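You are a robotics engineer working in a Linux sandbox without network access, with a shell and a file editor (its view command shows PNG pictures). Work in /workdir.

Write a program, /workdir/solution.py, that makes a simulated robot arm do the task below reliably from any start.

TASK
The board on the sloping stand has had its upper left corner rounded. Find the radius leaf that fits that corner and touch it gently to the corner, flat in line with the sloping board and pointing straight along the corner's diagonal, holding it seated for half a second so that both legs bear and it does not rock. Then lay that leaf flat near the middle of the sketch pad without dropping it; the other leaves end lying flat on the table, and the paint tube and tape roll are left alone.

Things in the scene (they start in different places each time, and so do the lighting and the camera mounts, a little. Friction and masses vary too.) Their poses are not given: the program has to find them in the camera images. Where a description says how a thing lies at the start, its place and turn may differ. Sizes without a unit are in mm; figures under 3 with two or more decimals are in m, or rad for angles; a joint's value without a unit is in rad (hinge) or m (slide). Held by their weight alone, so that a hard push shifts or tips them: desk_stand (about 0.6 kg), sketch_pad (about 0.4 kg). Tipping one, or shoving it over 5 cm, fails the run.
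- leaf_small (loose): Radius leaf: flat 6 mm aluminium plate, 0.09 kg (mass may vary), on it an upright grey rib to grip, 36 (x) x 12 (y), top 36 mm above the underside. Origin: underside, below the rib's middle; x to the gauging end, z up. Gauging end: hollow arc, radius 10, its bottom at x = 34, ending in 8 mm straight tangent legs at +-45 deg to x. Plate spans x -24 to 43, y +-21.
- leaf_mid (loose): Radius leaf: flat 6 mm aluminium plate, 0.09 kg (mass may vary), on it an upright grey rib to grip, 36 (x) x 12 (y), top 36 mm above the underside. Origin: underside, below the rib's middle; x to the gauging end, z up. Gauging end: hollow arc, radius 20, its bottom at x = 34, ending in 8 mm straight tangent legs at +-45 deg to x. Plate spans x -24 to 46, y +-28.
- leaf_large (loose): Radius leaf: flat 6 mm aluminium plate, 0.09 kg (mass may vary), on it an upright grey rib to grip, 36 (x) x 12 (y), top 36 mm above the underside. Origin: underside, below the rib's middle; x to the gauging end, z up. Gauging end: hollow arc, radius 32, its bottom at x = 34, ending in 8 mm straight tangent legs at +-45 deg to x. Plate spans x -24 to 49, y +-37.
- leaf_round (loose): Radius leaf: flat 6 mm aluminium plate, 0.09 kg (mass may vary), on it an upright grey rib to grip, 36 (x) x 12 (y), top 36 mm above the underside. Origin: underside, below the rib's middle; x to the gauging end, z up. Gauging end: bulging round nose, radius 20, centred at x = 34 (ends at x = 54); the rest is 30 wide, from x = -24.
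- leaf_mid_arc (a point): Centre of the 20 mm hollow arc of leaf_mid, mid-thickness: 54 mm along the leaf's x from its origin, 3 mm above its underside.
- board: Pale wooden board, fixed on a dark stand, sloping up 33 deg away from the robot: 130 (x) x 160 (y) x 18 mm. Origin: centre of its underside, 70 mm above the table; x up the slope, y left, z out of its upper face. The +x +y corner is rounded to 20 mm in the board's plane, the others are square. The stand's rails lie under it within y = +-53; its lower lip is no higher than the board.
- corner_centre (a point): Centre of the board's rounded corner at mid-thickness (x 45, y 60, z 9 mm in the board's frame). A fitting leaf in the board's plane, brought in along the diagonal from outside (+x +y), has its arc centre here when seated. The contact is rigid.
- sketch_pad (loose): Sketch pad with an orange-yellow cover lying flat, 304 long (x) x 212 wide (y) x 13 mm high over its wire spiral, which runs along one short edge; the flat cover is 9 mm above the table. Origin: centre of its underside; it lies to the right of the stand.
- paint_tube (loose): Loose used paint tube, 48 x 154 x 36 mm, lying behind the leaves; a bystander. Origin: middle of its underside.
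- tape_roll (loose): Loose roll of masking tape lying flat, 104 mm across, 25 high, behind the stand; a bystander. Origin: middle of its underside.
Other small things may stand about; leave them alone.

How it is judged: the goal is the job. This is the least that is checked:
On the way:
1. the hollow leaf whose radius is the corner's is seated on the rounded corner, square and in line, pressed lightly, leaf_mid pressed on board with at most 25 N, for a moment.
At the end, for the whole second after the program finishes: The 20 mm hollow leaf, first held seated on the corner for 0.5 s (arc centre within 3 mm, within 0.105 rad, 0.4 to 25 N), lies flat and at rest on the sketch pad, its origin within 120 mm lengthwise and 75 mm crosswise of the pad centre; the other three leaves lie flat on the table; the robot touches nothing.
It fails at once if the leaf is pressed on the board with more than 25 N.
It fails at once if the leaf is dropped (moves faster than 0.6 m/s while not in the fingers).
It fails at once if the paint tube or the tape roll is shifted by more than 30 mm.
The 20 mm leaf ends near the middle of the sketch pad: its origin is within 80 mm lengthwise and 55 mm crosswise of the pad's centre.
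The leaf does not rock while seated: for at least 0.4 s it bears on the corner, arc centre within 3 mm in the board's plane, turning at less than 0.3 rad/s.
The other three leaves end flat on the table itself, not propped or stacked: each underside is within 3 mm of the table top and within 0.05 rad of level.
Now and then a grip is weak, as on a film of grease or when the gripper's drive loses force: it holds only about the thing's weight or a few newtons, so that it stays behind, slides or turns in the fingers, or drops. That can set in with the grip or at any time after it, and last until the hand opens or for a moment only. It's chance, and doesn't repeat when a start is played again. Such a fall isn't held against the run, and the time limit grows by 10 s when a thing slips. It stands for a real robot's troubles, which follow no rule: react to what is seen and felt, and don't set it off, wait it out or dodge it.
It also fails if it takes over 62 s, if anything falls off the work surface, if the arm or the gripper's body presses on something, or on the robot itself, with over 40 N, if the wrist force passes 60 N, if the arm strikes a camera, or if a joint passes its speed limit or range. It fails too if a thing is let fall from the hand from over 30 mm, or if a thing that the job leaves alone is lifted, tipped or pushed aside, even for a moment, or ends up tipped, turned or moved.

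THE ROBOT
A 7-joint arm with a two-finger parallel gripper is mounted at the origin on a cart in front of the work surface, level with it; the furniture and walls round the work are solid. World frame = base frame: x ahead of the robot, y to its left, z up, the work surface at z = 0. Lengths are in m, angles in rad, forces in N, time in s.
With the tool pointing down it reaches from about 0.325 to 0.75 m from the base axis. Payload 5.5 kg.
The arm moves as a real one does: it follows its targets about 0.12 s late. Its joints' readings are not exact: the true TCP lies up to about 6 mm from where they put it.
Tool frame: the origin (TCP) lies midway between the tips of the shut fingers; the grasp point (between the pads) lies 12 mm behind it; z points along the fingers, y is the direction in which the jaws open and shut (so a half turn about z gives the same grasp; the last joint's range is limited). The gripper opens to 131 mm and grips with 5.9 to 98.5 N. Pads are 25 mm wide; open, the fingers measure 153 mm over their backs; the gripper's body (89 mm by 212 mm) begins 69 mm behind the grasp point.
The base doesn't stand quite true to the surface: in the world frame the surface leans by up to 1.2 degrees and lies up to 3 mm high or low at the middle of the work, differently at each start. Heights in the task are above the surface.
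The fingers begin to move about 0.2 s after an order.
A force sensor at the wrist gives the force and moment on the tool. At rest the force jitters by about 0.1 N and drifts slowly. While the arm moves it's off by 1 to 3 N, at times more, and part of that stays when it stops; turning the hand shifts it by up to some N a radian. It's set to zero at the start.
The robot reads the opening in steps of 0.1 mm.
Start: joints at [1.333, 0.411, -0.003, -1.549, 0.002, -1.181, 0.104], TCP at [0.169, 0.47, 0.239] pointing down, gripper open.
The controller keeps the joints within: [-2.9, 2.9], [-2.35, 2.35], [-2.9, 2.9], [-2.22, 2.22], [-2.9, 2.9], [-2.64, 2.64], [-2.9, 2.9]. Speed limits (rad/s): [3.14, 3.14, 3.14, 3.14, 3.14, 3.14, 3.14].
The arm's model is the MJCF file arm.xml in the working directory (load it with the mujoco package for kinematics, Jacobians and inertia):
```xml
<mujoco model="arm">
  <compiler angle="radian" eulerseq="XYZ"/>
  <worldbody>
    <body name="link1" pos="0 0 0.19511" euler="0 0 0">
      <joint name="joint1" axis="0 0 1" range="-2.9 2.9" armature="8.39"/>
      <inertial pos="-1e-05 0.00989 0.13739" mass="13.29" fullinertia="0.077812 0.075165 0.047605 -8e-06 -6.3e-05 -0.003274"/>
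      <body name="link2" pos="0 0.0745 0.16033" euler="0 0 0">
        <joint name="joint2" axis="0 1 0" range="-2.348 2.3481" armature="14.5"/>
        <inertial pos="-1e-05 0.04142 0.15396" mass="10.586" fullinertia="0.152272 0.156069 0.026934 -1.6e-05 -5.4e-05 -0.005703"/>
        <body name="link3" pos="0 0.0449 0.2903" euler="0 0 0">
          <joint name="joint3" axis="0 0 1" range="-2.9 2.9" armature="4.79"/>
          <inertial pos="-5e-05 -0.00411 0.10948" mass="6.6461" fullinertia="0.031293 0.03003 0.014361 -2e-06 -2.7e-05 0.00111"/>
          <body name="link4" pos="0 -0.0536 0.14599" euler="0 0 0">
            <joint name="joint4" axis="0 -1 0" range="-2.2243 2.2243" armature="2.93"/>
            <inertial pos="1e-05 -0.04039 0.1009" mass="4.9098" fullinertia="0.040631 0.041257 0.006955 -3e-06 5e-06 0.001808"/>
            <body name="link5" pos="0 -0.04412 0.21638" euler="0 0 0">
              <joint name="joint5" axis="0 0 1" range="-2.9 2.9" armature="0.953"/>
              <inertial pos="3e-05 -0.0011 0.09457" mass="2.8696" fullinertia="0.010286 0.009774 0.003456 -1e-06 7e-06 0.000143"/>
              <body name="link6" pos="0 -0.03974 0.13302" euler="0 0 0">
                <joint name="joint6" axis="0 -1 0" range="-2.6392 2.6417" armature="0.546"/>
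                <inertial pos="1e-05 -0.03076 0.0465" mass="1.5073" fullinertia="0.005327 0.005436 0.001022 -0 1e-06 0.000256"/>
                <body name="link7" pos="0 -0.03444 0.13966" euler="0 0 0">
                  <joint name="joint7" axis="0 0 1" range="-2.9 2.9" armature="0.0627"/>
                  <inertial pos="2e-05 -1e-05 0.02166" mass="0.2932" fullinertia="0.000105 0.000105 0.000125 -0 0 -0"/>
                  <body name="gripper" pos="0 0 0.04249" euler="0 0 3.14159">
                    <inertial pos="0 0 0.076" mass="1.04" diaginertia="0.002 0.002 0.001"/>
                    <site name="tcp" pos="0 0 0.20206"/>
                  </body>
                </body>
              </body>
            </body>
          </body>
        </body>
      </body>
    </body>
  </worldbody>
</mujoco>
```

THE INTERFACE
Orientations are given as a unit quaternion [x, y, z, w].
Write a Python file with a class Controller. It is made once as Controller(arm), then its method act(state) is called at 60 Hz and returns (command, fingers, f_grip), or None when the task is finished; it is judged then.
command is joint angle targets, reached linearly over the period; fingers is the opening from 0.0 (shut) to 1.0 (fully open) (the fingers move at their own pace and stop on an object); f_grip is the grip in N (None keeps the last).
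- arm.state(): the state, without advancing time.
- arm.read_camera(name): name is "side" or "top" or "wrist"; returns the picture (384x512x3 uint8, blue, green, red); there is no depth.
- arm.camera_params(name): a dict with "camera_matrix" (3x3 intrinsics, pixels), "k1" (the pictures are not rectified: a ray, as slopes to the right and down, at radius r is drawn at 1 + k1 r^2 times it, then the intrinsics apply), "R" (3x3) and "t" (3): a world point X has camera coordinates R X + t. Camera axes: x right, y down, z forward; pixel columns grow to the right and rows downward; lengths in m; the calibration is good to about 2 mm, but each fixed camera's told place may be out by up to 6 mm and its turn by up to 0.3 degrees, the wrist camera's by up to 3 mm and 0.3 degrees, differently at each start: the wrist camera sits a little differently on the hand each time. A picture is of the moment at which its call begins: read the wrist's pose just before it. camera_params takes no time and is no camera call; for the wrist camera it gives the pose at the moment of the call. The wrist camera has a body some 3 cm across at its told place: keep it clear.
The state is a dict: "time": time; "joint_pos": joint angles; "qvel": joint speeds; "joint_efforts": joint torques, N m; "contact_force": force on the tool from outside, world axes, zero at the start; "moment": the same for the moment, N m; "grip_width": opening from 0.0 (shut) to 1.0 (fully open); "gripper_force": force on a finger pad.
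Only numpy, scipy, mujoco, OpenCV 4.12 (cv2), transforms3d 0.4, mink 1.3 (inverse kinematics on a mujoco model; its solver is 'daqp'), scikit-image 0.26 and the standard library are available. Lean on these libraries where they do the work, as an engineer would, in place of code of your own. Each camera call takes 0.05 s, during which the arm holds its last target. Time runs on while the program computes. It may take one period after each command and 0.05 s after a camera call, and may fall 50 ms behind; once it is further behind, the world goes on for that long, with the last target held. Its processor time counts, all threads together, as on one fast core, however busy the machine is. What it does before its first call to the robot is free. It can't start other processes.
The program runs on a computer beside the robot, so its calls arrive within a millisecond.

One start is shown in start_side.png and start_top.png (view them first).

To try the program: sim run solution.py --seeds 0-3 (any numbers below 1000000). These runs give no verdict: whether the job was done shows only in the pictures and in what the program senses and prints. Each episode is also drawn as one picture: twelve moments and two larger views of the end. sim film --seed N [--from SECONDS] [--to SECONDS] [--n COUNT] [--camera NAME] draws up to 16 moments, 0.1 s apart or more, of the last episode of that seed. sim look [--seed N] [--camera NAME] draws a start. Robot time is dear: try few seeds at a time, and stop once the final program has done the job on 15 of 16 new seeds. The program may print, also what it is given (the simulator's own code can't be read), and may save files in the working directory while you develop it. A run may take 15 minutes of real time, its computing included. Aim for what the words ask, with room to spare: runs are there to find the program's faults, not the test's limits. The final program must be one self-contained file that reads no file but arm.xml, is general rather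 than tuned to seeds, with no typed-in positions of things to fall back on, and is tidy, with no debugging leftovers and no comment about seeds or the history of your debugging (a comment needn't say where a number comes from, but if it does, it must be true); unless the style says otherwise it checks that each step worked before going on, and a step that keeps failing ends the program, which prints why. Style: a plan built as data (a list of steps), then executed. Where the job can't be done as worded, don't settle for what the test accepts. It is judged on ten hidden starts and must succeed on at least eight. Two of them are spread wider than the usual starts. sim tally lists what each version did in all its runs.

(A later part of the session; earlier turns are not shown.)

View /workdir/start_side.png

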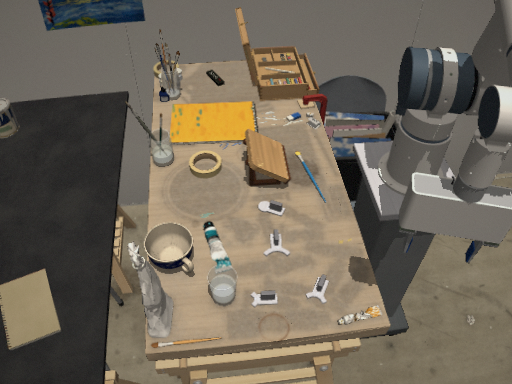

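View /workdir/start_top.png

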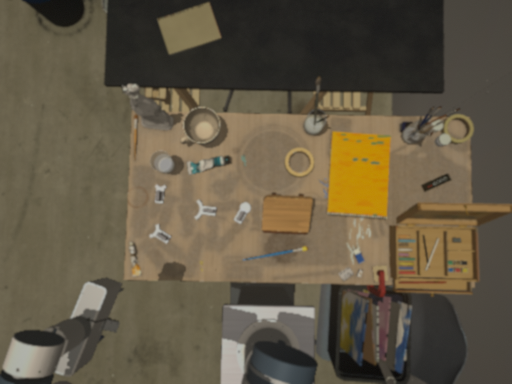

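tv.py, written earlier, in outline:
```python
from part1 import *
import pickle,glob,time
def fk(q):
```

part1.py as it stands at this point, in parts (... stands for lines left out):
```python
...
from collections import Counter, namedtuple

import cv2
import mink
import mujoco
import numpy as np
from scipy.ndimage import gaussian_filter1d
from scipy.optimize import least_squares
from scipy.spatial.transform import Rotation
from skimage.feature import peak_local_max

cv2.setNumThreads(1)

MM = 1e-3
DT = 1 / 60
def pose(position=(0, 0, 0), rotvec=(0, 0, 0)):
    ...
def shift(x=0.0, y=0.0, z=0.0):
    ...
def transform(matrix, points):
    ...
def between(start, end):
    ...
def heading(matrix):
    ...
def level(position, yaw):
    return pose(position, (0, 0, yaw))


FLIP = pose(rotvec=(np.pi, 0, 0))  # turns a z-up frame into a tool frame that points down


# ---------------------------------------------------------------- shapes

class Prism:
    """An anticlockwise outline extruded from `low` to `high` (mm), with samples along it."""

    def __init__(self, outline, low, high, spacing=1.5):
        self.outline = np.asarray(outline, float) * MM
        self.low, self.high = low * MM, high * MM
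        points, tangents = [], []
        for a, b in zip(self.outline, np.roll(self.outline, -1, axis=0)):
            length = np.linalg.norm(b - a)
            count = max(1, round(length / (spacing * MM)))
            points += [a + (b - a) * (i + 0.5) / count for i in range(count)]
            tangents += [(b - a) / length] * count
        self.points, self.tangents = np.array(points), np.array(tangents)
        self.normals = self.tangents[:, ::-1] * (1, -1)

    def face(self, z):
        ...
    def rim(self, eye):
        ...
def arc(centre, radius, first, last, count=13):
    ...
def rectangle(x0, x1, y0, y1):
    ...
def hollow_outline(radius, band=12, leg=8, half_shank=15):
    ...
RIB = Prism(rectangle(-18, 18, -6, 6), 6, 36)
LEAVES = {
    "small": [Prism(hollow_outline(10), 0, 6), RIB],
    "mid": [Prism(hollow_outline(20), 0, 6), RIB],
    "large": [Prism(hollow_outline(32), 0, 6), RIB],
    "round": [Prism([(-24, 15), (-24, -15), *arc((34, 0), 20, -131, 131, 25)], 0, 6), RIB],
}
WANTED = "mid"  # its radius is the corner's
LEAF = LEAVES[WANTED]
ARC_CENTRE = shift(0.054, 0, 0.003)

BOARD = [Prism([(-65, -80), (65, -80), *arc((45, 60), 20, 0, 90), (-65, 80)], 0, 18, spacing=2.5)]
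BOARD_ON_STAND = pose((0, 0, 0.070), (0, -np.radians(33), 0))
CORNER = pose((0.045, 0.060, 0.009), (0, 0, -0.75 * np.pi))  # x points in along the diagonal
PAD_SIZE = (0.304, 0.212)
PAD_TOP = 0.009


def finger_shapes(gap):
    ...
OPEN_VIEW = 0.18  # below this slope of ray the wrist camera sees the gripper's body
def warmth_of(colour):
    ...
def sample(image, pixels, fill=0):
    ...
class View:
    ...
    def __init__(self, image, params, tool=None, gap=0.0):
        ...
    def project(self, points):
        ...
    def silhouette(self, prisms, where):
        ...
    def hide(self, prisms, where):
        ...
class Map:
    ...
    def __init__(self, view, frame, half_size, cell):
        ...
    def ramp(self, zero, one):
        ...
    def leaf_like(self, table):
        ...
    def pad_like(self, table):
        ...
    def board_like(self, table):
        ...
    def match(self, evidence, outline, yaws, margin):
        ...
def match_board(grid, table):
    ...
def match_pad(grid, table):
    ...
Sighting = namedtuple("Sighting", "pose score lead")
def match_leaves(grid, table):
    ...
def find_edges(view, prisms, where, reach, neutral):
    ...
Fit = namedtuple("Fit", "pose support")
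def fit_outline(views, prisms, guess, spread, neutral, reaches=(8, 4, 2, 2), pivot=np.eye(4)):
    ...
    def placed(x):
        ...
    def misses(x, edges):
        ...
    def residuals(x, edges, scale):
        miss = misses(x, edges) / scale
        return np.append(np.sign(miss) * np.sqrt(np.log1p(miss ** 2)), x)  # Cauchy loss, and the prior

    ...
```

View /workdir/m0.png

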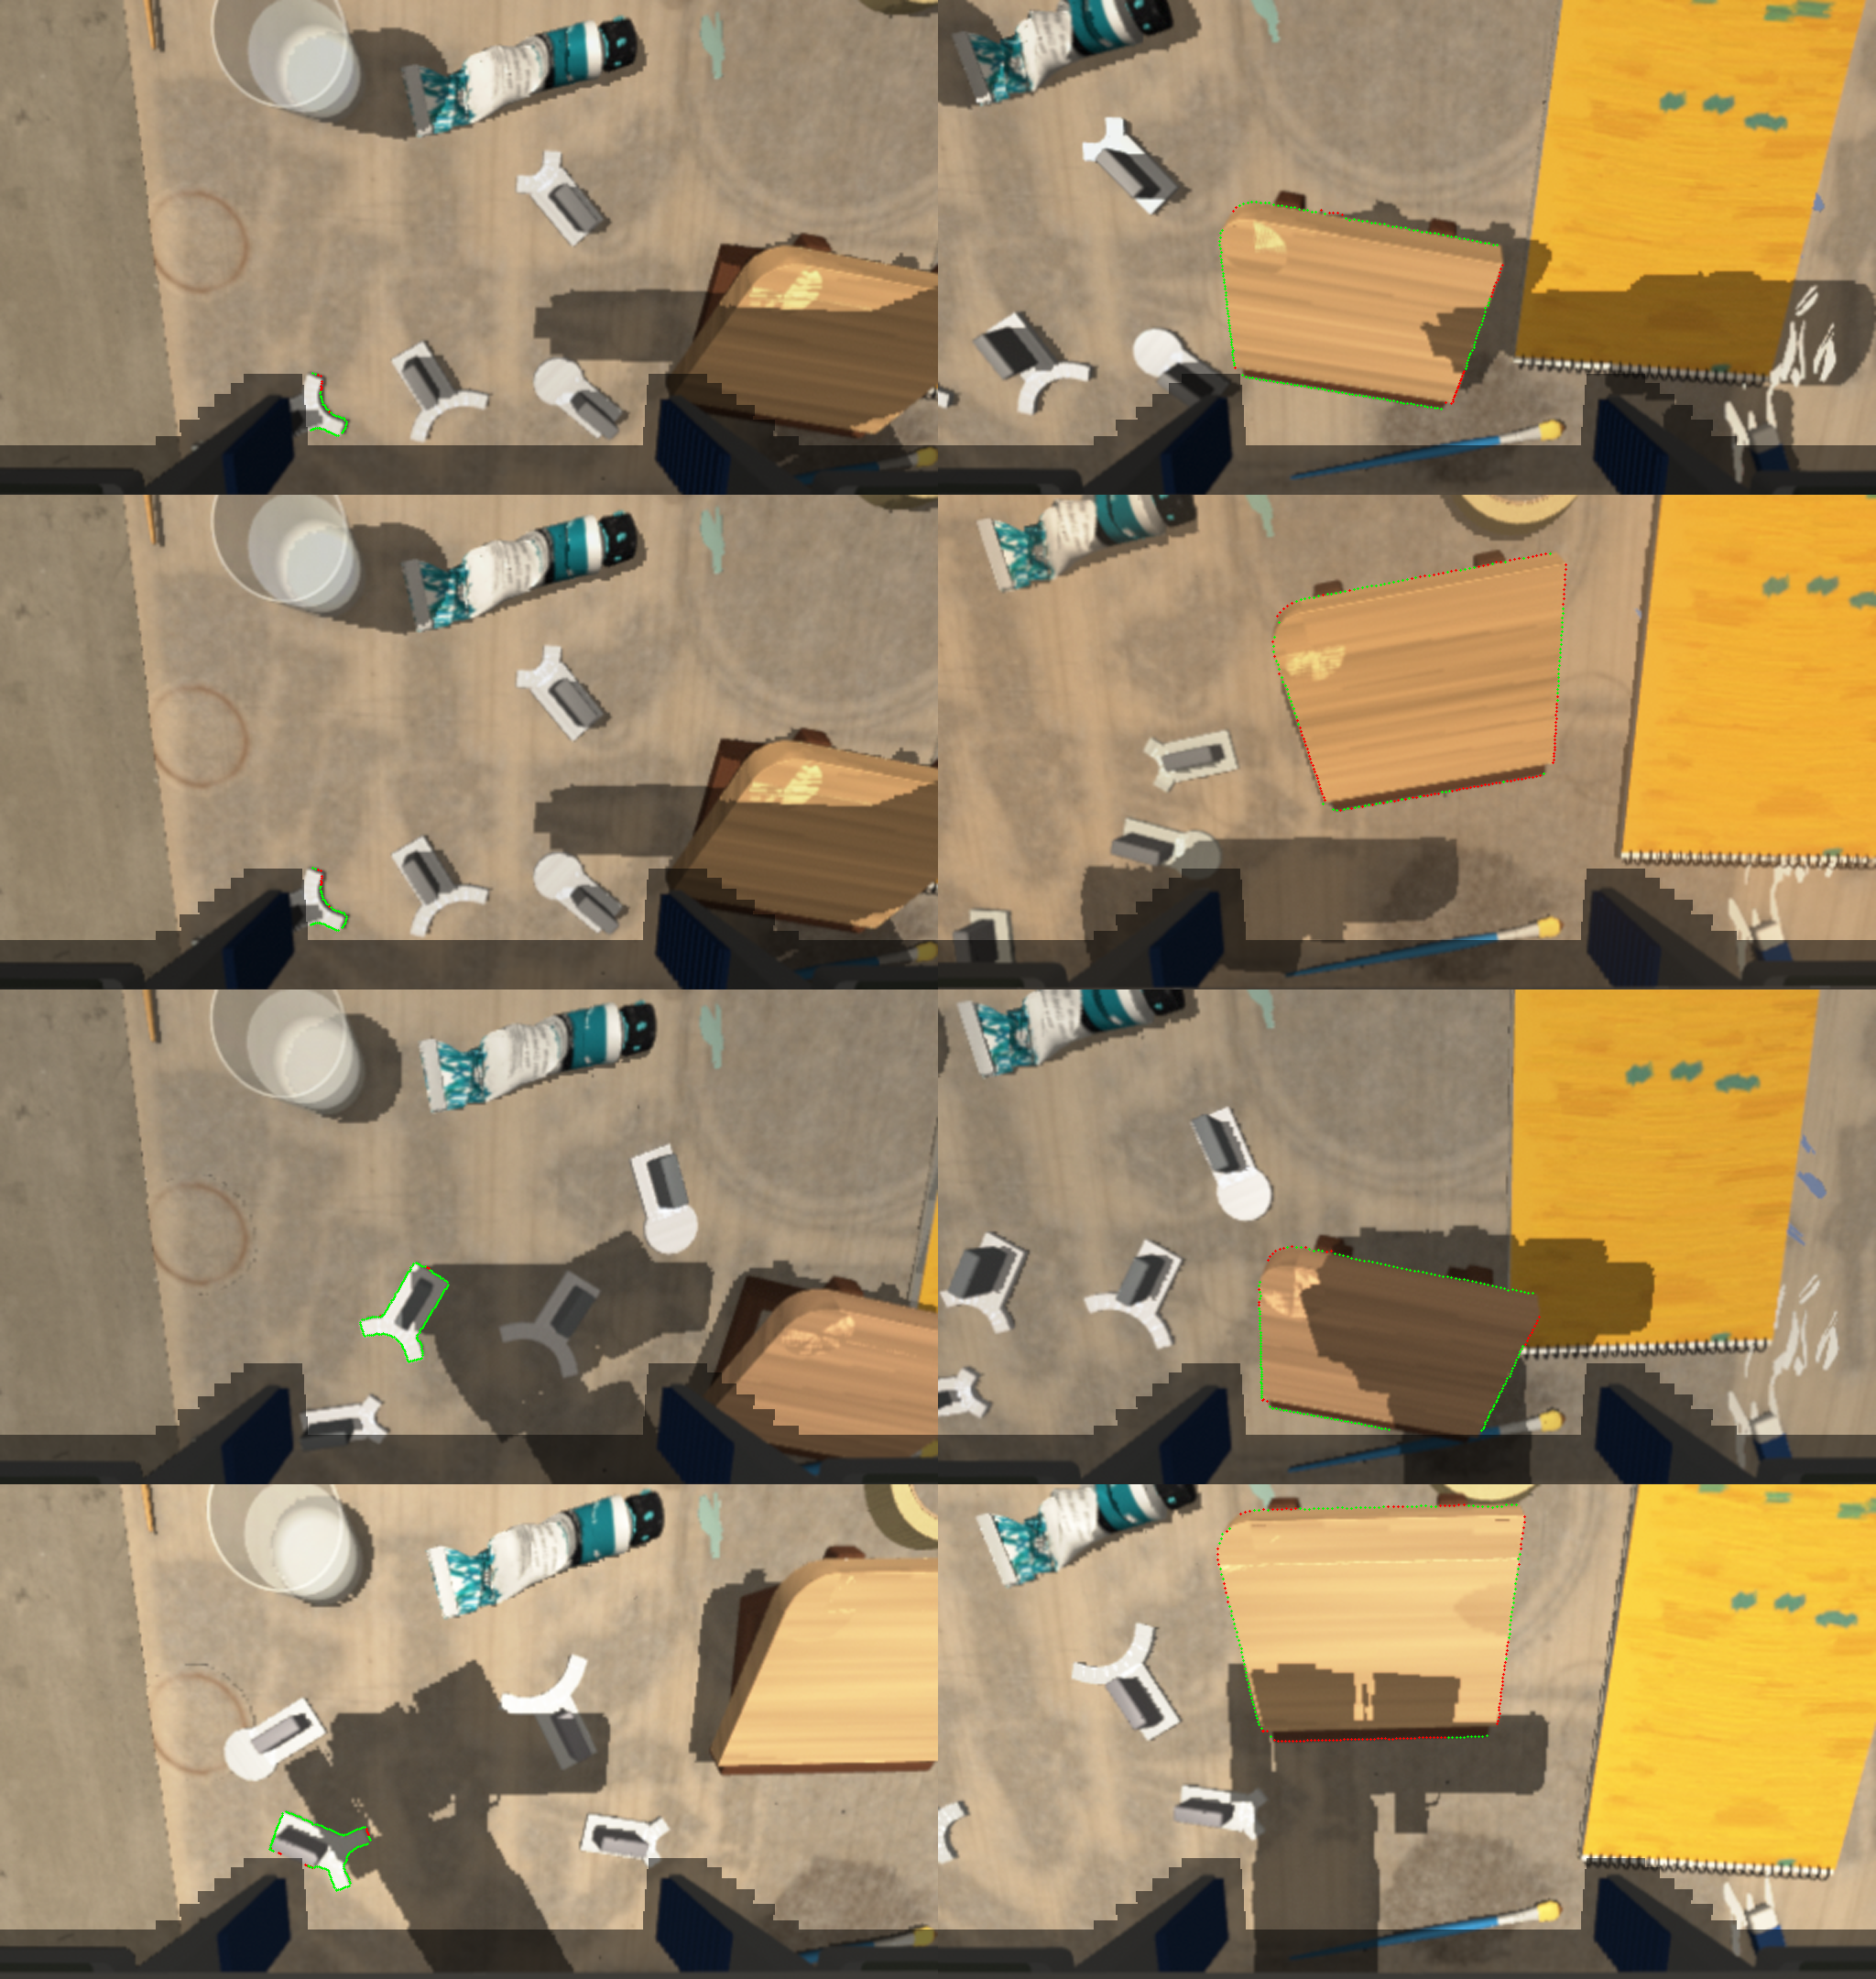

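```bash
cd /workdir; python - <<'E'
s=open('part1.py').read()
s=s.replace('''    """An anticlockwise outline extruded from `low` to `high` (mm), with samples along it."""

    def __init__(self, outline, low, high, spacing=1.5):''','''    """An anticlockwise outline extruded from `low` to `high` (mm), with samples along it.

    If not `closed`, the side from the last corner back to the first gets no samples.
    """

    def __init__(self, outline, low, high, spacing=1.5, closed=True):''')
s=s.replace("zip(self.outline, np.roll(self.outline, -1, axis=0)):","zip(self.outline[:None if closed else -1], np.roll(self.outline, -1, axis=0)):")
s=s.replace('''BOARD = [Prism([(-65, -80), (65, -80), *arc((45, 60), 20, 0, 90), (-65, 80)], 0, 18, spacing=2.5)]''','''# The board's lower side is left unsampled because the stand's lip lies along it.
BOARD = [Prism([(-65, -80), (65, -80), *arc((45, 60), 20, 0, 90), (-65, 80)], 0, 18, 2.0, closed=False)]''')
s=s.replace("np.sqrt(np.log1p(miss ** 2)), x)  # Cauchy","np.sqrt(np.log1p(miss ** 2)), 1.5 * x)  # Cauchy")
open('part1.py','w').write(s)
E
cat > part2.py <<'E'


# ---------------------------------------------------------------- arm

class Kinematics:
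    LIMITS = np.array([2.9, 2.35, 2.9, 2.22, 2.9, 2.64, 2.9])

    def __init__(self):
        self.model = mujoco.MjModel.from_xml_path("arm.xml")
        self.data = mujoco.MjData(self.model)
        self.configuration = mink.Configuration(self.model)
        self.task = mink.FrameTask("tcp", "site", position_cost=1.0, orientation_cost=0.3)
        self.posture = mink.PostureTask(self.model, cost=[0, 0, 0.01, 0, 0.01, 0, 0.003])
        self.posture.set_target(np.zeros(7))
        self.planning_limits, self.tracking_limits = self.limits(0.10), self.limits(0.03)

    def limits(self, margin):
        self.model.jnt_range[:] = np.outer(self.LIMITS - margin, (-1, 1))
        return [mink.ConfigurationLimit(self.model)]

    def tool(self, joints):
        self.data.qpos[:] = joints
        mujoco.mj_kinematics(self.model, self.data)
        matrix = np.eye(4)
        matrix[:3, :3], matrix[:3, 3] = self.data.site_xmat[0].reshape(3, 3), self.data.site_xpos[0]
        return matrix

    def iterate(self, tasks, limits, count, largest_step):
        for _ in range(count):
            step = mink.solve_ik(self.configuration, tasks, 1.0, "daqp", 1e-4, limits=limits)
            size = np.abs(step).max()
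            self.configuration.integrate_inplace(step * min(1, largest_step / (size + 1e-12)), 1.0)
            if size < 1e-4:
                break
        return self.configuration.q

    def track(self, target, joints):
        """One control period's step towards a nearby tool pose, within the speed limits."""
        self.configuration.update(joints)
        self.task.set_target(mink.SE3.from_matrix(target))
        return self.iterate([self.task], self.tracking_limits, 2, 1.2 * DT)

    def solve(self, target, near):
        """Elbow-up joint angles for a tool pose, turning the wrist least from `near`, or None."""
        self.task.set_target(mink.SE3.from_matrix(target))
        swing = np.arctan2(target[1, 3], target[0, 3])
        spins = swing - heading(target) + 2 * np.pi * np.array([-1, 0, 1])
        for spin in sorted(spins[np.abs(spins) < 3.6], key=lambda angle: abs(angle - near[6])):
            self.configuration.update(np.array([swing, 0.5, 0, -1.7, 0, -0.9, np.clip(spin, -2.7, 2.7)]))
            self.iterate([self.task, self.posture], self.planning_limits, 25, 0.3)
            joints = self.iterate([self.task], self.planning_limits, 15, 0.3)
            if np.linalg.norm(self.task.compute_error(self.configuration)) < 1e-3:
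                return joints
        return None


def ease(duration):
    """Minimum-jerk progress from 0 to 1, one value per control period."""
    u = np.linspace(0, 1, int(np.ceil(duration / DT)) + 1)[1:]
    return u ** 3 * (10 - 15 * u + 6 * u ** 2)


class StepFailed(Exception):
    """A step's check didn't pass."""


class LeafSlipped(StepFailed):
    """The leaf has moved in the fingers or left them."""


FULL_GAP = 0.131
RIB_WIDTH = 0.012
OPEN_GAP = 0.044
GRIP_FORCE = 40.0
JOINT_SPEEDS = np.array([1.2, 1.0, 1.2, 1.2, 1.8, 1.8, 2.4])
TRAVEL_HEIGHT = 0.175  # of the TCP: a held leaf clears the board


class Robot:
    """Motion and sensing. The motions are generators that yield once per control period."""

    def __init__(self, arm):
        self.arm = arm
        self.kinematics = Kinematics()
        self.state = arm.state()
        self.joints = np.array(self.state["joint_pos"])
        self.gap = FULL_GAP
        self.holding = False

    def tool(self):
        return self.kinematics.tool(self.state["joint_pos"])

    def target(self):
        return self.kinematics.tool(self.joints)

    def width(self):
        return self.state["grip_width"] * FULL_GAP

    def force(self):
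        return np.asarray(self.state["contact_force"])

    def look(self, camera="wrist"):
        self.state = self.arm.state()
        params = self.arm.camera_params(camera)
        return View(self.arm.read_camera(camera), params, self.tool() if camera == "wrist" else None, self.width())

    def tick(self):
        yield
        if self.holding and self.width() < RIB_WIDTH - 0.004:
            raise LeafSlipped("the leaf has left the fingers")

    def wait(self, duration):
        for _ in range(round(duration / DT)):
            yield from self.tick()

    def settle(self, tolerance=0.6 * MM):
        """Wait for the lagging arm to come to rest on its target."""
        for _ in range(round(1.0 / DT)):
            miss = np.linalg.norm(between(self.target(), self.tool())[0])
            if miss < tolerance and np.abs(self.state["qvel"]).max() < 0.012:
                return
            yield from self.tick()

    def resting_force(self, duration=0.2):
        readings = []
        for _ in range(round(duration / DT)):
            yield from self.tick()
            readings.append(self.force())
        return np.mean(readings, axis=0)

    def aim(self, target):
        self.joints = self.kinematics.track(target, self.joints)
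        yield from self.tick()

    def travel(self, target):
        """A long move in joint space, kept from sagging below the lower of its two ends."""
        start, end = self.joints, self.kinematics.solve(target, self.joints)
        if end is None:
            raise StepFailed(f"can't reach {np.round(target[:3, 3], 3)}")
        floor = min(self.target()[2, 3], target[2, 3])
        for u in ease(max(0.6, 1.875 * np.max(np.abs(end - start) / JOINT_SPEEDS))):
            self.joints = start + u * (end - start)
            raised = self.target()
            if raised[2, 3] < floor:
                raised[2, 3] = floor
                self.joints = self.kinematics.raise_to(raised, self.joints)
            yield from self.tick()

    def slide(self, target, speed=0.15, force_limit=None):
        """A straight move at a mean `speed`, which stops and fails on meeting `force_limit`."""
        start, before = self.target(), self.force()
        offset, turn = between(start, target)
        for u in ease(max(0.4, np.linalg.norm(offset) / speed, np.linalg.norm(turn) / 0.6)):
            yield from self.aim(start @ pose(u * offset, u * turn))
            if force_limit and np.linalg.norm(self.force() - before) > force_limit:
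                self.joints = np.array(self.state["joint_pos"])
                raise StepFailed("met something on the way")
        if np.linalg.norm(between(self.target(), target)[0]) > 2 * MM:
            raise StepFailed(f"can't reach {np.round(target[:3, 3], 3)}")

    def rise(self):
        tool = self.target()
        if tool[2, 3] < TRAVEL_HEIGHT - 0.005:
            yield from self.slide(shift(z=TRAVEL_HEIGHT - tool[2, 3]) @ tool)

    def lower_to_touch(self, depth, speed=0.008, threshold=2.5):
        """Go down by at most `depth`; returns whether something bore the hand up."""
        yield from self.settle()
        zero = yield from self.resting_force()
        start, pressed = self.target(), 0
        for gone in np.arange(0, depth, speed * DT):
            yield from self.aim(shift(z=-gone) @ start)
            pressed = pressed + 1 if (self.force() - zero)[2] > threshold else 0
            if pressed == 2:
                yield from self.aim(shift(z=self.tool()[2, 3] - start[2, 3]) @ start)
                return True
        return False

    def set_gap(self, gap):
        """Order the fingers to a gap, and wait until they have stopped."""
        self.gap = gap
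        yield from self.wait(0.3)
        for _ in range(15):
            before = self.width()
            yield from self.wait(0.1)
            if abs(self.width() - before) < 0.3 * MM:
                return


# ---------------------------------------------------------------- choosing the grasp

def box_points(x, y, z):
    return np.stack(np.meshgrid(*(np.linspace(*span) for span in (x, y, z))), -1).reshape(-1, 3)


HAND_POINTS = np.vstack([  # in the tool frame: the body, the open fingers and the camera
    box_points((-0.045, 0.045, 7), (-0.106, 0.106, 15), (-0.081, -0.141, 4)),
    box_points((-0.013, 0.013, 2), (-0.035, 0.035, 2), (0, -0.07, 5)),
    box_points((0.055, 0.087, 2), (-0.016, 0.016, 2), (-0.165, -0.197, 2))])
CLUTTER_HEIGHT = 0.115  # assumed for things whose height is not known


def grasp_in_leaf(height, lean):
    """Tool pose on the rib, camera over the gauging end, the hand leaning back by `lean`."""
    return pose((0.003, 0, height), (0, -lean, 0)) @ FLIP @ shift(z=0.012)


def crowding(tool, board, clutter):
    """How far, in m, the hand at `tool` intrudes on the room kept round the board and the clutter."""
    points = transform(tool, HAND_POINTS)
    local = transform(np.linalg.inv(board), points)
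    beyond = np.c_[np.abs(local[:, :2]) - (0.065, 0.080), local[:, 2] - 0.018]
    from_board = np.linalg.norm(np.maximum(beyond, 0), axis=1) + np.minimum(beyond.max(axis=1), 0)
    aside = clutter.query(points[:, :2])[0] - 0.030
    from_clutter = np.maximum(aside, points[:, 2] - CLUTTER_HEIGHT)
    return 4 * max(0, 0.014 - from_board.min()) + max(0, -from_clutter.min())


def find_clutter(grid, table, leaves):
    """The places of grey or blue things other than the leaves, as a search tree."""
    mask = cv2.morphologyEx((grid.leaf_like(table) > 0.3).astype(np.uint8), cv2.MORPH_OPEN, np.ones((5, 5)))
    points = grid.points[mask > 0][:, :2]
    for leaf in leaves:
        points = points[np.linalg.norm(points - transform(leaf, (0.012, 0, 0))[:2], axis=1) > 0.045]
    return cKDTree(points)


# ---------------------------------------------------------------- the job

WORK_CENTRE, WORK_HALF_SIZE = (0.53, 0.0), (0.27, 0.58)  # the part of the surface within reach
CAMERA_AHEAD = 0.045  # how far the wrist camera's open view is centred ahead of the TCP
PRESS = 1.6  # N: well short of what shifts the stand


class Job:
    """The steps of the plan, and what has been found out so far."""

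    def __init__(self, robot):
        self.robot = robot
        self.home = robot.target()
        self.board = self.pad = self.clutter = None
        self.table_warmth = None  # as the wrist camera sees it
        self.candidates = []
        self.leaf = None  # where it lies
        self.grasp = None  # the tool in the leaf's frame, as planned
        self.held = None  # the leaf in the tool's frame, as seen
        self.as_gripped = None
        self.gauged = False

    def look_down_on(self, point, height):
        """Bring the wrist camera over a point and take a picture."""
        bearing = np.arctan2(point[1], point[0])
        radius = max(np.hypot(*point[:2]) - CAMERA_AHEAD, 0.37)
        yield from self.robot.rise()
        yield from self.robot.travel(level((0, 0, height), bearing) @ shift(radius) @ FLIP)
        yield from self.robot.settle(2 * MM)
        return self.robot.look()

    def seated_leaf(self):
        return self.board @ CORNER @ np.linalg.inv(ARC_CENTRE)

    def tool_at_corner(self, back=0.0, up=0.0):
        return self.seated_leaf() @ shift(-back, 0, up) @ np.linalg.inv(self.held)

    def check_hold(self):
        """Take a picture, check that the leaf hasn't moved in the fingers, and return the picture."""
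        view = self.robot.look()
        fit = fit_outline([view], LEAF, view.tool @ self.held, (0.002, 0.001, 0.001, 0.003, 0.003, 0.01), True)
        front = transform(ARC_CENTRE, [(-0.01, -0.025, 0), (-0.01, 0.025, 0)])
        now, then = (view.project(transform(leaf, front)) for leaf in (fit.pose, view.tool @ self.as_gripped))
        moved = np.linalg.norm(now - then, axis=1).max()
        note("hold", fit.support, moved, np.linalg.inv(view.tool) @ fit.pose, view, LEAF, fit.pose)
        if fit.support < 0.6 or moved > 1.5:
            raise LeafSlipped("the leaf has moved in the fingers")
        self.held = np.linalg.inv(view.tool) @ fit.pose
        view.hide(LEAF, fit.pose)
        return view

    def survey(self):
        """Find the board, the pad and the leaves roughly, with the top camera."""
        yield from self.robot.tick()
        view = self.robot.look("top")
        grid = Map(view, shift(*WORK_CENTRE, LEAF[0].high), WORK_HALF_SIZE, 0.003)
        table = np.median(grid.warmth)
        self.board = match_board(Map(view, shift(*WORK_CENTRE, 0.078), WORK_HALF_SIZE, 0.004), table)
        self.pad = match_pad(grid, table)
        sightings = match_leaves(grid, table)
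        if self.board is None or self.pad is None or not sightings:
            raise StepFailed("the top camera doesn't show the board, the pad and the leaves")
        self.candidates = [sighting.pose for sighting in sightings[:5]]
        self.clutter = find_clutter(grid, table, [s.pose for s in sightings if s.score > 0.6])
        self.robot.gap = OPEN_GAP

    def locate_board(self):
        view = yield from self.look_down_on(self.board[:3, 3] - (0.02, 0, 0), 0.23)
        self.table_warmth = np.percentile(view.warmth[view.clear > 0], 35)
        guess = match_board(Map(view, shift(*self.board[:2, 3], 0.078), (0.12, 0.13), 0.002), self.table_warmth)
        if guess is None:
            raise StepFailed("the wrist camera doesn't show the board")
        fit = fit_outline([view], BOARD, guess, (0.008, 0.008, 0.008, 0.012, 0.012, 0.05), False, (10, 5, 3, 2))
        note("board", fit.support, self.table_warmth, fit.pose, view, BOARD, fit.pose)
        if fit.support < 0.55:
            raise StepFailed("the board's outline doesn't fit")
        self.board = fit.pose

    def identify(self, view, near):
        """The pose of the wanted leaf if it lies near a point, by the outline that fits best."""
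        grid = Map(view, shift(*near[:2], LEAF[0].high), (0.085, 0.085), 0.0015)
        for sighting in match_leaves(grid, self.table_warmth)[:2]:
            spread = (0.005, 0.005, 0.006, 0.01, 0.01, 0.1)
            fits = {name: fit_outline([view], shape, sighting.pose, spread, True) for name, shape in LEAVES.items()}
            fit = fits.pop(WANTED)
            note("leaf", fit.support, [f.support for f in fits.values()], fit.pose, view, LEAF, fit.pose)
            if fit.support > max(0.75, *(other.support for other in fits.values())):
                return fit.pose
        return None

    def find_leaf(self):
        for candidate in self.candidates:
            view = yield from self.look_down_on(candidate[:3, 3], TRAVEL_HEIGHT)
            self.leaf = self.identify(view, candidate[:3, 3])
            if self.leaf is not None:
                return
        raise StepFailed("the leaf that fits isn't to be seen lying flat")

    def choose_grasp(self):
        """The plainest grasp that keeps the hand clear and lets the arm reach the corner."""
        options = []
        for height in (0.028, 0.034):
            for lean in np.radians([0, 10, -10, 20, -20, 30, -30]):
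                grasp = grasp_in_leaf(height, lean)
                cost = crowding(self.leaf @ grasp, self.board, self.clutter) + 0.015 * abs(lean) + 0.3 * height
                options.append((cost, grasp))
        for cost, grasp in sorted(options, key=lambda option: option[0]):
            needed = [self.leaf @ grasp, shift(z=0.15) @ self.leaf @ grasp]
            if not self.gauged:
                needed += [self.seated_leaf() @ offset @ grasp for offset in (np.eye(4), shift(0.02, 0, 0.07))]
            if all(self.robot.kinematics.solve(tool, self.robot.joints) is not None for tool in needed):
                note("grasp", cost, 0, grasp)
                return grasp
        raise StepFailed("no grasp of the leaf is within reach")

    def grip_leaf(self):
        robot = self.robot
        self.grasp = self.choose_grasp()
        yield from robot.travel(shift(z=0.15) @ self.leaf @ self.grasp)
        yield from robot.slide(shift(z=0.045) @ self.leaf @ self.grasp, force_limit=12)
        yield from robot.settle()
        view = robot.look()
        fit = fit_outline([view], LEAF, self.leaf, (0.006, 0.006, 0.003, 0.005, 0.005, 0.03), True, (12, 6, 3, 2))
        note("near", fit.support, 0, fit.pose, view, LEAF, fit.pose)
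        if fit.support < 0.7:
            raise StepFailed("the leaf isn't where it was seen")
        self.leaf = fit.pose
        yield from robot.slide(self.leaf @ self.grasp, speed=0.06, force_limit=10)
        yield from robot.settle()
        yield from robot.set_gap(0.0)
        if abs(robot.width() - RIB_WIDTH) > 0.003:
            raise StepFailed(f"the fingers closed on {robot.width() / MM:.1f} mm, not on the rib")
        view = robot.look()
        fit = fit_outline([view], LEAF, self.leaf, (0.002, 0.003, 0.001, 0.003, 0.003, 0.03), True)
        note("gripped", fit.support, 0, np.linalg.inv(view.tool) @ fit.pose, view, LEAF, fit.pose)
        if fit.support < 0.6:
            raise StepFailed("the leaf isn't square in the fingers")
        self.leaf = fit.pose
        self.held = self.as_gripped = np.linalg.inv(view.tool) @ fit.pose
        robot.holding = True

    def lift_leaf(self):
        yield from self.robot.slide(shift(z=0.02) @ self.robot.target(), speed=0.04)
        yield from self.robot.wait(0.2)
        self.check_hold()
        yield from self.robot.rise()

    def line_up(self):
        """Bring the leaf into the board's plane just off the corner, measuring the board twice."""
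        robot = self.robot
        yield from robot.travel(self.tool_at_corner(back=-0.02, up=0.07))
        yield from robot.settle()
        above = self.check_hold()
        fit = fit_outline([above], BOARD, self.board, (0.006, 0.006, 0.006, 0.008, 0.008, 0.02), False,
                          (12, 6, 3, 2), CORNER)
        note("above", fit.support, 0, fit.pose @ CORNER, above, BOARD, fit.pose)
        if fit.support < 0.6:
            raise StepFailed("the board's outline doesn't fit from above the corner")
        self.board = fit.pose
        yield from robot.slide(self.tool_at_corner(back=0.014, up=0.025), speed=0.08)
        yield from robot.slide(self.tool_at_corner(back=0.012), speed=0.05, force_limit=8)
        yield from robot.settle(0.3 * MM)
        beside = self.check_hold()
        fit = fit_outline([beside], BOARD, self.board, (0.002, 0.002, 0.0002, 0.001, 0.001, 0.01), False,
                          (4, 2, 2), CORNER)
        note("beside", fit.support, 0, fit.pose @ CORNER, beside, BOARD, fit.pose)
        if fit.support < 0.6:
            raise StepFailed("the board's outline doesn't fit beside the corner")
        self.board = fit.pose

    def seat_leaf(self):
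        """Creep in along the diagonal, giving way sideways until both legs bear, and hold."""
        robot = self.robot
        yield from robot.slide(self.tool_at_corner(back=0.003), speed=0.02)
        yield from robot.settle(0.3 * MM)
        zero = yield from robot.resting_force(0.3)
        seated, in_leaf = self.seated_leaf(), np.linalg.inv(self.held)
        offset, force = np.array([-0.003, 0, 0]), np.zeros(3)
        touched = False
        for i in range(360):
            force += 0.4 * (seated[:3, :3].T @ (robot.force() - zero) - force)
            touched = touched or -force[0] > 0.6
            speed = 0.4 * MM * (force + (PRESS, 0, 0)) if touched else np.array([1.5 * MM, 0, 0])
            offset += np.clip(speed, -1.5 * MM, 1.5 * MM) * DT
            if i%6==0: print('%.2f'%robot.state['time'],offset*1e3,between(seated,robot.tool()@self.held)[0]*1e3,force)
            if offset[0]>.003: break
            yield from robot.aim(seated @ pose(offset) @ in_leaf)
        view = self.check_hold()
        fit = fit_outline([view], BOARD, self.board, (0.002, 0.002, 0.0002, 0.001, 0.001, 0.01), False,
                          (4, 2, 2), CORNER)
        note("seated", fit.support, 0, np.linalg.inv(fit.pose @ CORNER)@view.tool@self.held@ARC_CENTRE, view, BOARD, fit.pose)
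        self.gauged = True

    def withdraw(self):
        robot = self.robot
        yield from robot.slide(self.tool_at_corner(back=0.012), speed=0.025)
        print('after', robot.force())
        yield from robot.slide(self.tool_at_corner(back=0.012, up=0.06), speed=0.1)

    def lay_on_pad(self):
        robot = self.robot
        across = min((heading(self.pad) + turn for turn in (-np.pi / 2, np.pi / 2)), key=np.sin)
        spot = level(self.pad[:3, 3], across) @ np.linalg.inv(self.held)
        yield from robot.rise()
        yield from robot.travel(shift(z=0.16) @ spot)
        yield from robot.slide(shift(z=0.016) @ spot, speed=0.13)
        yield from robot.settle()
        self.check_hold()
        if not (yield from robot.lower_to_touch(0.032)):
            raise StepFailed("the leaf didn't meet the pad")
        self.leaf = robot.tool() @ self.held
        note('laid',0,0,self.leaf)
        robot.holding = False
        yield from robot.set_gap(OPEN_GAP)
        yield from robot.slide(shift(z=0.08) @ robot.target(), speed=0.1)


PLAN = [Job.survey, Job.locate_board, Job.find_leaf, Job.grip_leaf, Job.lift_leaf, Job.line_up, Job.seat_leaf, Job.withdraw, Job.lay_on_pad]


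class Controller:
    def __init__(self, arm):
        self.robot = Robot(arm)
        self.running = self.execute(Job(self.robot))

    def execute(self, job):
        for step in PLAN:
            print('%.1f'%self.robot.state['time'],step.__name__)
            try:
                yield from step(job)
            except StepFailed as e:
                print('FAILED',e);return

    def act(self, state):
        self.robot.state = state
        try:
            next(self.running)
        except StopIteration:
            return None
        return self.robot.joints, self.robot.gap / FULL_GAP, GRIP_FORCE
E
python - <<'E'
s=open('part2.py').read()
s=s.replace('''    def track(self, target, joints):
        """One control period's step towards a nearby tool pose, within the speed limits."""''','''    def track(self, target, joints, largest_step=1.2 * DT):
        """A step towards a nearby tool pose, by default one that a control period allows."""''').replace("2, 1.2 * DT)","2, largest_step)").replace("self.kinematics.raise_to(raised, self.joints)","self.kinematics.track(raised, self.joints, 0.2)")
open('part2.py','w').write(s)
s=open('part1.py').read()
s=s.replace("from scipy.spatial.transform","from scipy.spatial import cKDTree\nfrom scipy.spatial.transform")
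open('part1.py','w').write(s)
E
cat > devtail.py <<'E'

import pickle,time as _t
np.set_printoptions(precision=2,suppress=True,linewidth=170)
NOTES=[];LOG=[]
def note(tag,a,b,M,view=None,prisms=None,where=None):
    print('   ',tag,'%.3f'%a,np.round(b,2),M[:3,3]*1e3,Rotation.from_matrix(M[:3,:3]).as_euler('xyz',degrees=True))
    if view is not None: NOTES.append((tag,view.image.astype(np.uint8),dict(camera_matrix=view.matrix,k1=view.k1,R=view.rotation,t=view.offset),view.tool,view.clear.astype(np.uint8),prisms is BOARD,where))
_C=Controller
class Controller(_C):
    def act(s,st):
        r=_C.act(s,st);LOG.append((st,s.robot.joints))
        if r is None:
            f='data/r_%d.pkl'%_t.time_ns();pickle.dump((NOTES,LOG),open(f,'wb'));print(f)
        return r
E
cat > show.py <<'E'
from tv import *
import sys
N,_=pickle.load(open(sys.argv[1],'rb'));ims=[]
for tag,im,P,tool,clear,isb,w in N:
    v=View(im,P);v.clear=clear.astype(np.float32);a=draw(v,[(BOARD if isb else LEAF,w)],2)[:,160:860].copy();cv2.putText(a,tag,(5,20),0,.7,(255,0,255),2);ims.append(a)
while len(ims)%3: ims.append(ims[0]*0)
cv2.imwrite('m0.png',np.vstack([np.hstack(ims[i:i+3]) for i in range(0,len(ims),3)]))
E
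cat part1.py part2.py devtail.py > dev.py; sim run dev.py --seeds 0
```

```text
seed 0: ran (23.79 s, 0.09 s of it while the program computed)
  peaks (forces smoothed over 0.04 s; joint_speed as a share of its limit): {'wrist_N': 3.78, 'joint_speed': 0.77}
  printed:
    0.0 survey
    0.0 locate_board
        board 0.985 0.14 [432.69  13.15  72.48] [  2.69 -32.47 -12.87]
    2.1 find_leaf
        leaf 1.000 [0.71 0.61 0.57] [470.14 311.9    6.43] [  0.03  -0.01 148.54]
    3.2 grip_leaf
        grasp 0.016 0 [ 3. -0. 22.] [180.   0.   0.]
        near 1.000 0 [474.26 310.85   5.96] [ -0.04  -0.11 148.19]
        gripped 1.000 0 [-2.85  0.06 21.5 ] [-179.99    0.04    0.11]
    7.3 lift_leaf
        hold 1.000 0.23 [-2.77 -0.07 21.  ] [-180.      0.05    0.15]
    9.0 line_up
        hold 0.798 0.35 [-2.62  0.17 20.98] [-179.99    0.06   -0.08]
        above 0.970 0 [478.6   65.64 106.37] [  22.99   23.99 -141.85]
        hold 0.857 0.3 [-2.66  0.18 20.82] [-179.99    0.07    0.03]
        beside 0.969 0 [478.42  66.2  106.21] [  22.99   23.98 -141.83]
    15.2 seat_leaf
    16.44 [-2.98  0.    0.  ] [-3.16  0.   -0.01] [ 0.05 -0.01  0.01]
    16.54 [-2.83  0.    0.  ] [-3.08  0.05  0.01] [-0.15 -0.08  0.05]
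    16.64 [-2.68  0.    0.  ] [-2.5   0.1   0.03] [ 0.11 -0.1   0.03]
    16.74 [-2.53  0.    0.  ] [-2.66  0.26  0.06] [-0.08 -0.12  0.02]
    16.84 [-2.38  0.    0.  ] [-2.46  0.12  0.01] [-0.07  0.03 -0.03]
    16.94 [-2.23  0.    0.  ] [-2.4  -0.2  -0.04] [-0.01  0.04 -0.06]
    17.04 [-2.08  0.    0.  ] [-2.25 -0.08 -0.02] [0.07 0.19 0.11]
    17.14 [-1.93  0.    0.  ] [-2.12  0.01  0.01] [-0.14  0.1   0.15]
    17.24 [-1.78  0.    0.  ] [-1.92  0.14  0.02] [-0.03  0.15  0.01]
    17.34 [-1.63  0.    0.  ] [-1.78  0.24  0.05] [ 0.07  0.08 -0.03]
    17.44 [-1.48  0.    0.  ] [-1.67 -0.13 -0.04] [ 0.2   0.1  -0.16]
    17.54 [-1.33  0.    0.  ] [-1.55 -0.16 -0.04] [ 0.14  0.1  -0.09]
    17.64 [-1.18  0.    0.  ] [-1.35 -0.1  -0.02] [ 0.17  0.06 -0.17]
    17.74 [-1.03  0.    0.  ] [-1.21  0.08  0.01] [ 0.36  0.02 -0.01]
    17.84 [-0.88  0.    0.  ] [-1.02  0.16  0.03] [ 0.16  0.04 -0.04]
    17.94 [-0.73  0.    0.  ] [-0.84  0.23  0.05] [0.14 0.02 0.01]
    18.04 [-0.58  0.    0.  ] [-0.88 -0.19 -0.05] [0.03 0.1  0.02]
    18.14 [-0.43  0.    0.  ] [-0.77 -0.1  -0.02] [-0.15  0.27  0.07]
    18.24 [-0.28  0.    0.  ] [-0.64  0.01  0.  ] [-0.1   0.39 -0.08]
    18.34 [-0.13  0.    0.  ] [-0.51  0.15  0.03] [-0.4   0.53 -0.03]
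    18.44 [-0.01  0.01  0.  ] [-0.38  0.25  0.07] [-0.67  0.42 -0.01]
    18.54 [0.02 0.03 0.  ] [-0.42  0.14  0.03] [-0.9   1.    0.24]
    18.64 [0.04 0.07 0.02] [-0.38  0.03  0.  ] [-1.02  1.04  0.31]
    18.74 [0.06 0.11 0.02] [-0.32  0.07  0.01] [-1.25  0.95  0.17]
    18.84 [0.07 0.14 0.03] [-0.3   0.06  0.02] [-1.38  0.66  0.04]
    18.94 [0.08 0.17 0.03] [-0.31  0.11  0.03] [-1.56  0.6   0.  ]
    19.04 [0.08 0.19 0.03] [-0.27  0.12  0.04] [-1.6   0.4  -0.08]
    19.14 [0.08 0.2  0.04] [-0.2   0.13  0.02] [-1.64  0.28  0.31]
    19.24 [0.07 0.21 0.05] [-0.21  0.11  0.03] [-1.82  0.1   0.32]
    19.34 [0.06 0.21 0.06] [-0.21  0.16  0.04] [-1.87  0.02  0.24]
    19.44 [0.05 0.21 0.07] [-0.22  0.15  0.04] [-1.9   0.03  0.28]
    19.54 [0.04 0.22 0.08] [-0.19  0.16  0.04] [-1.86  0.17  0.25]
    19.64 [0.03 0.22 0.09] [-0.23  0.16  0.03] [-1.92  0.03  0.27]
    19.74 [0.02 0.22 0.1 ] [-0.23  0.14  0.03] [-1.86  0.09  0.3 ]
    19.84 [0.   0.22 0.11] [-0.24  0.16  0.03] [-1.94  0.03  0.24]
    19.94 [-0.01  0.23  0.12] [-0.23  0.15  0.05] [-1.92  0.07  0.27]
    20.04 [-0.02  0.23  0.13] [-0.18  0.15  0.04] [-1.9   0.06  0.32]
    20.14 [-0.03  0.23  0.14] [-0.26  0.14  0.04] [-1.85  0.12  0.31]
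    20.24 [-0.05  0.24  0.15] [-0.25  0.13  0.03] [-1.94  0.07  0.3 ]
    20.34 [-0.06  0.24  0.17] [-0.22  0.14  0.04] [-1.97  0.17  0.27]
    20.44 [-0.07  0.25  0.18] [0.11 0.07 0.05] [-1.8   0.39  0.43]
    20.54 [-0.08  0.27  0.2 ] [0.16 0.07 0.03] [-1.84  0.63  0.33]
    20.64 [-0.09  0.3   0.21] [0.16 0.04 0.04] [-1.93  0.72  0.3 ]
    20.74 [-0.1   0.33  0.22] [0.25 0.03 0.04] [-1.84  0.55  0.35]
    20.84 [-0.12  0.35  0.23] [0.23 0.01 0.04] [-1.93  0.72  0.31]
    20.94 [-0.13  0.38  0.24] [0.26 0.04 0.05] [-2.04  0.75  0.33]
    21.04 [-0.15  0.41  0.26] [ 0.45 -0.03  0.04] [-1.82  0.58  0.43]
    21.14 [-0.15  0.44  0.27] [ 0.54 -0.06  0.12] [-1.55  0.58 -0.04]
    21.24 [-0.13  0.46  0.26] [ 0.55 -0.12  0.18] [-1.08  0.64 -0.32]
    21.34 [-0.11  0.49  0.24] [ 0.6  -0.11  0.2 ] [-0.99  0.63 -0.34]
    21.44 [-0.09  0.51  0.23] [ 0.55 -0.14  0.21] [-1.05  0.58 -0.2 ]
    21.54 [-0.07  0.53  0.22] [ 0.53 -0.11  0.2 ] [-1.02  0.57 -0.24]
    21.64 [-0.04  0.55  0.21] [ 0.56 -0.1   0.22] [-0.98  0.56 -0.29]
    21.74 [-0.02  0.58  0.2 ] [ 0.58 -0.13  0.2 ] [-1.01  0.59 -0.24]
    21.84 [0.   0.6  0.19] [ 0.54 -0.09  0.22] [-1.09  0.52 -0.26]
    21.94 [0.03 0.62 0.18] [ 0.53 -0.1   0.22] [-1.04  0.47 -0.24]
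    22.04 [0.05 0.64 0.17] [ 0.58 -0.11  0.21] [-1.09  0.51 -0.23]
    22.14 [0.06 0.65 0.17] [ 0.57 -0.05  0.17] [-1.31  0.1   0.09]
    22.24 [0.07 0.64 0.18] [0.64 0.08 0.14] [-1.39 -0.41  0.33]
    22.34 [0.08 0.63 0.19] [0.67 0.16 0.13] [-1.36 -0.46  0.31]
        hold 0.585 2.09 [-3.9   0.28 20.54] [-179.99    0.06    0.4 ]
    FAILED the leaf has moved in the fingers
    data/r_1799217256396029826.pkl
seed 0 drawn, picture: /workdir/pics/film_8_0.png
1 run
```

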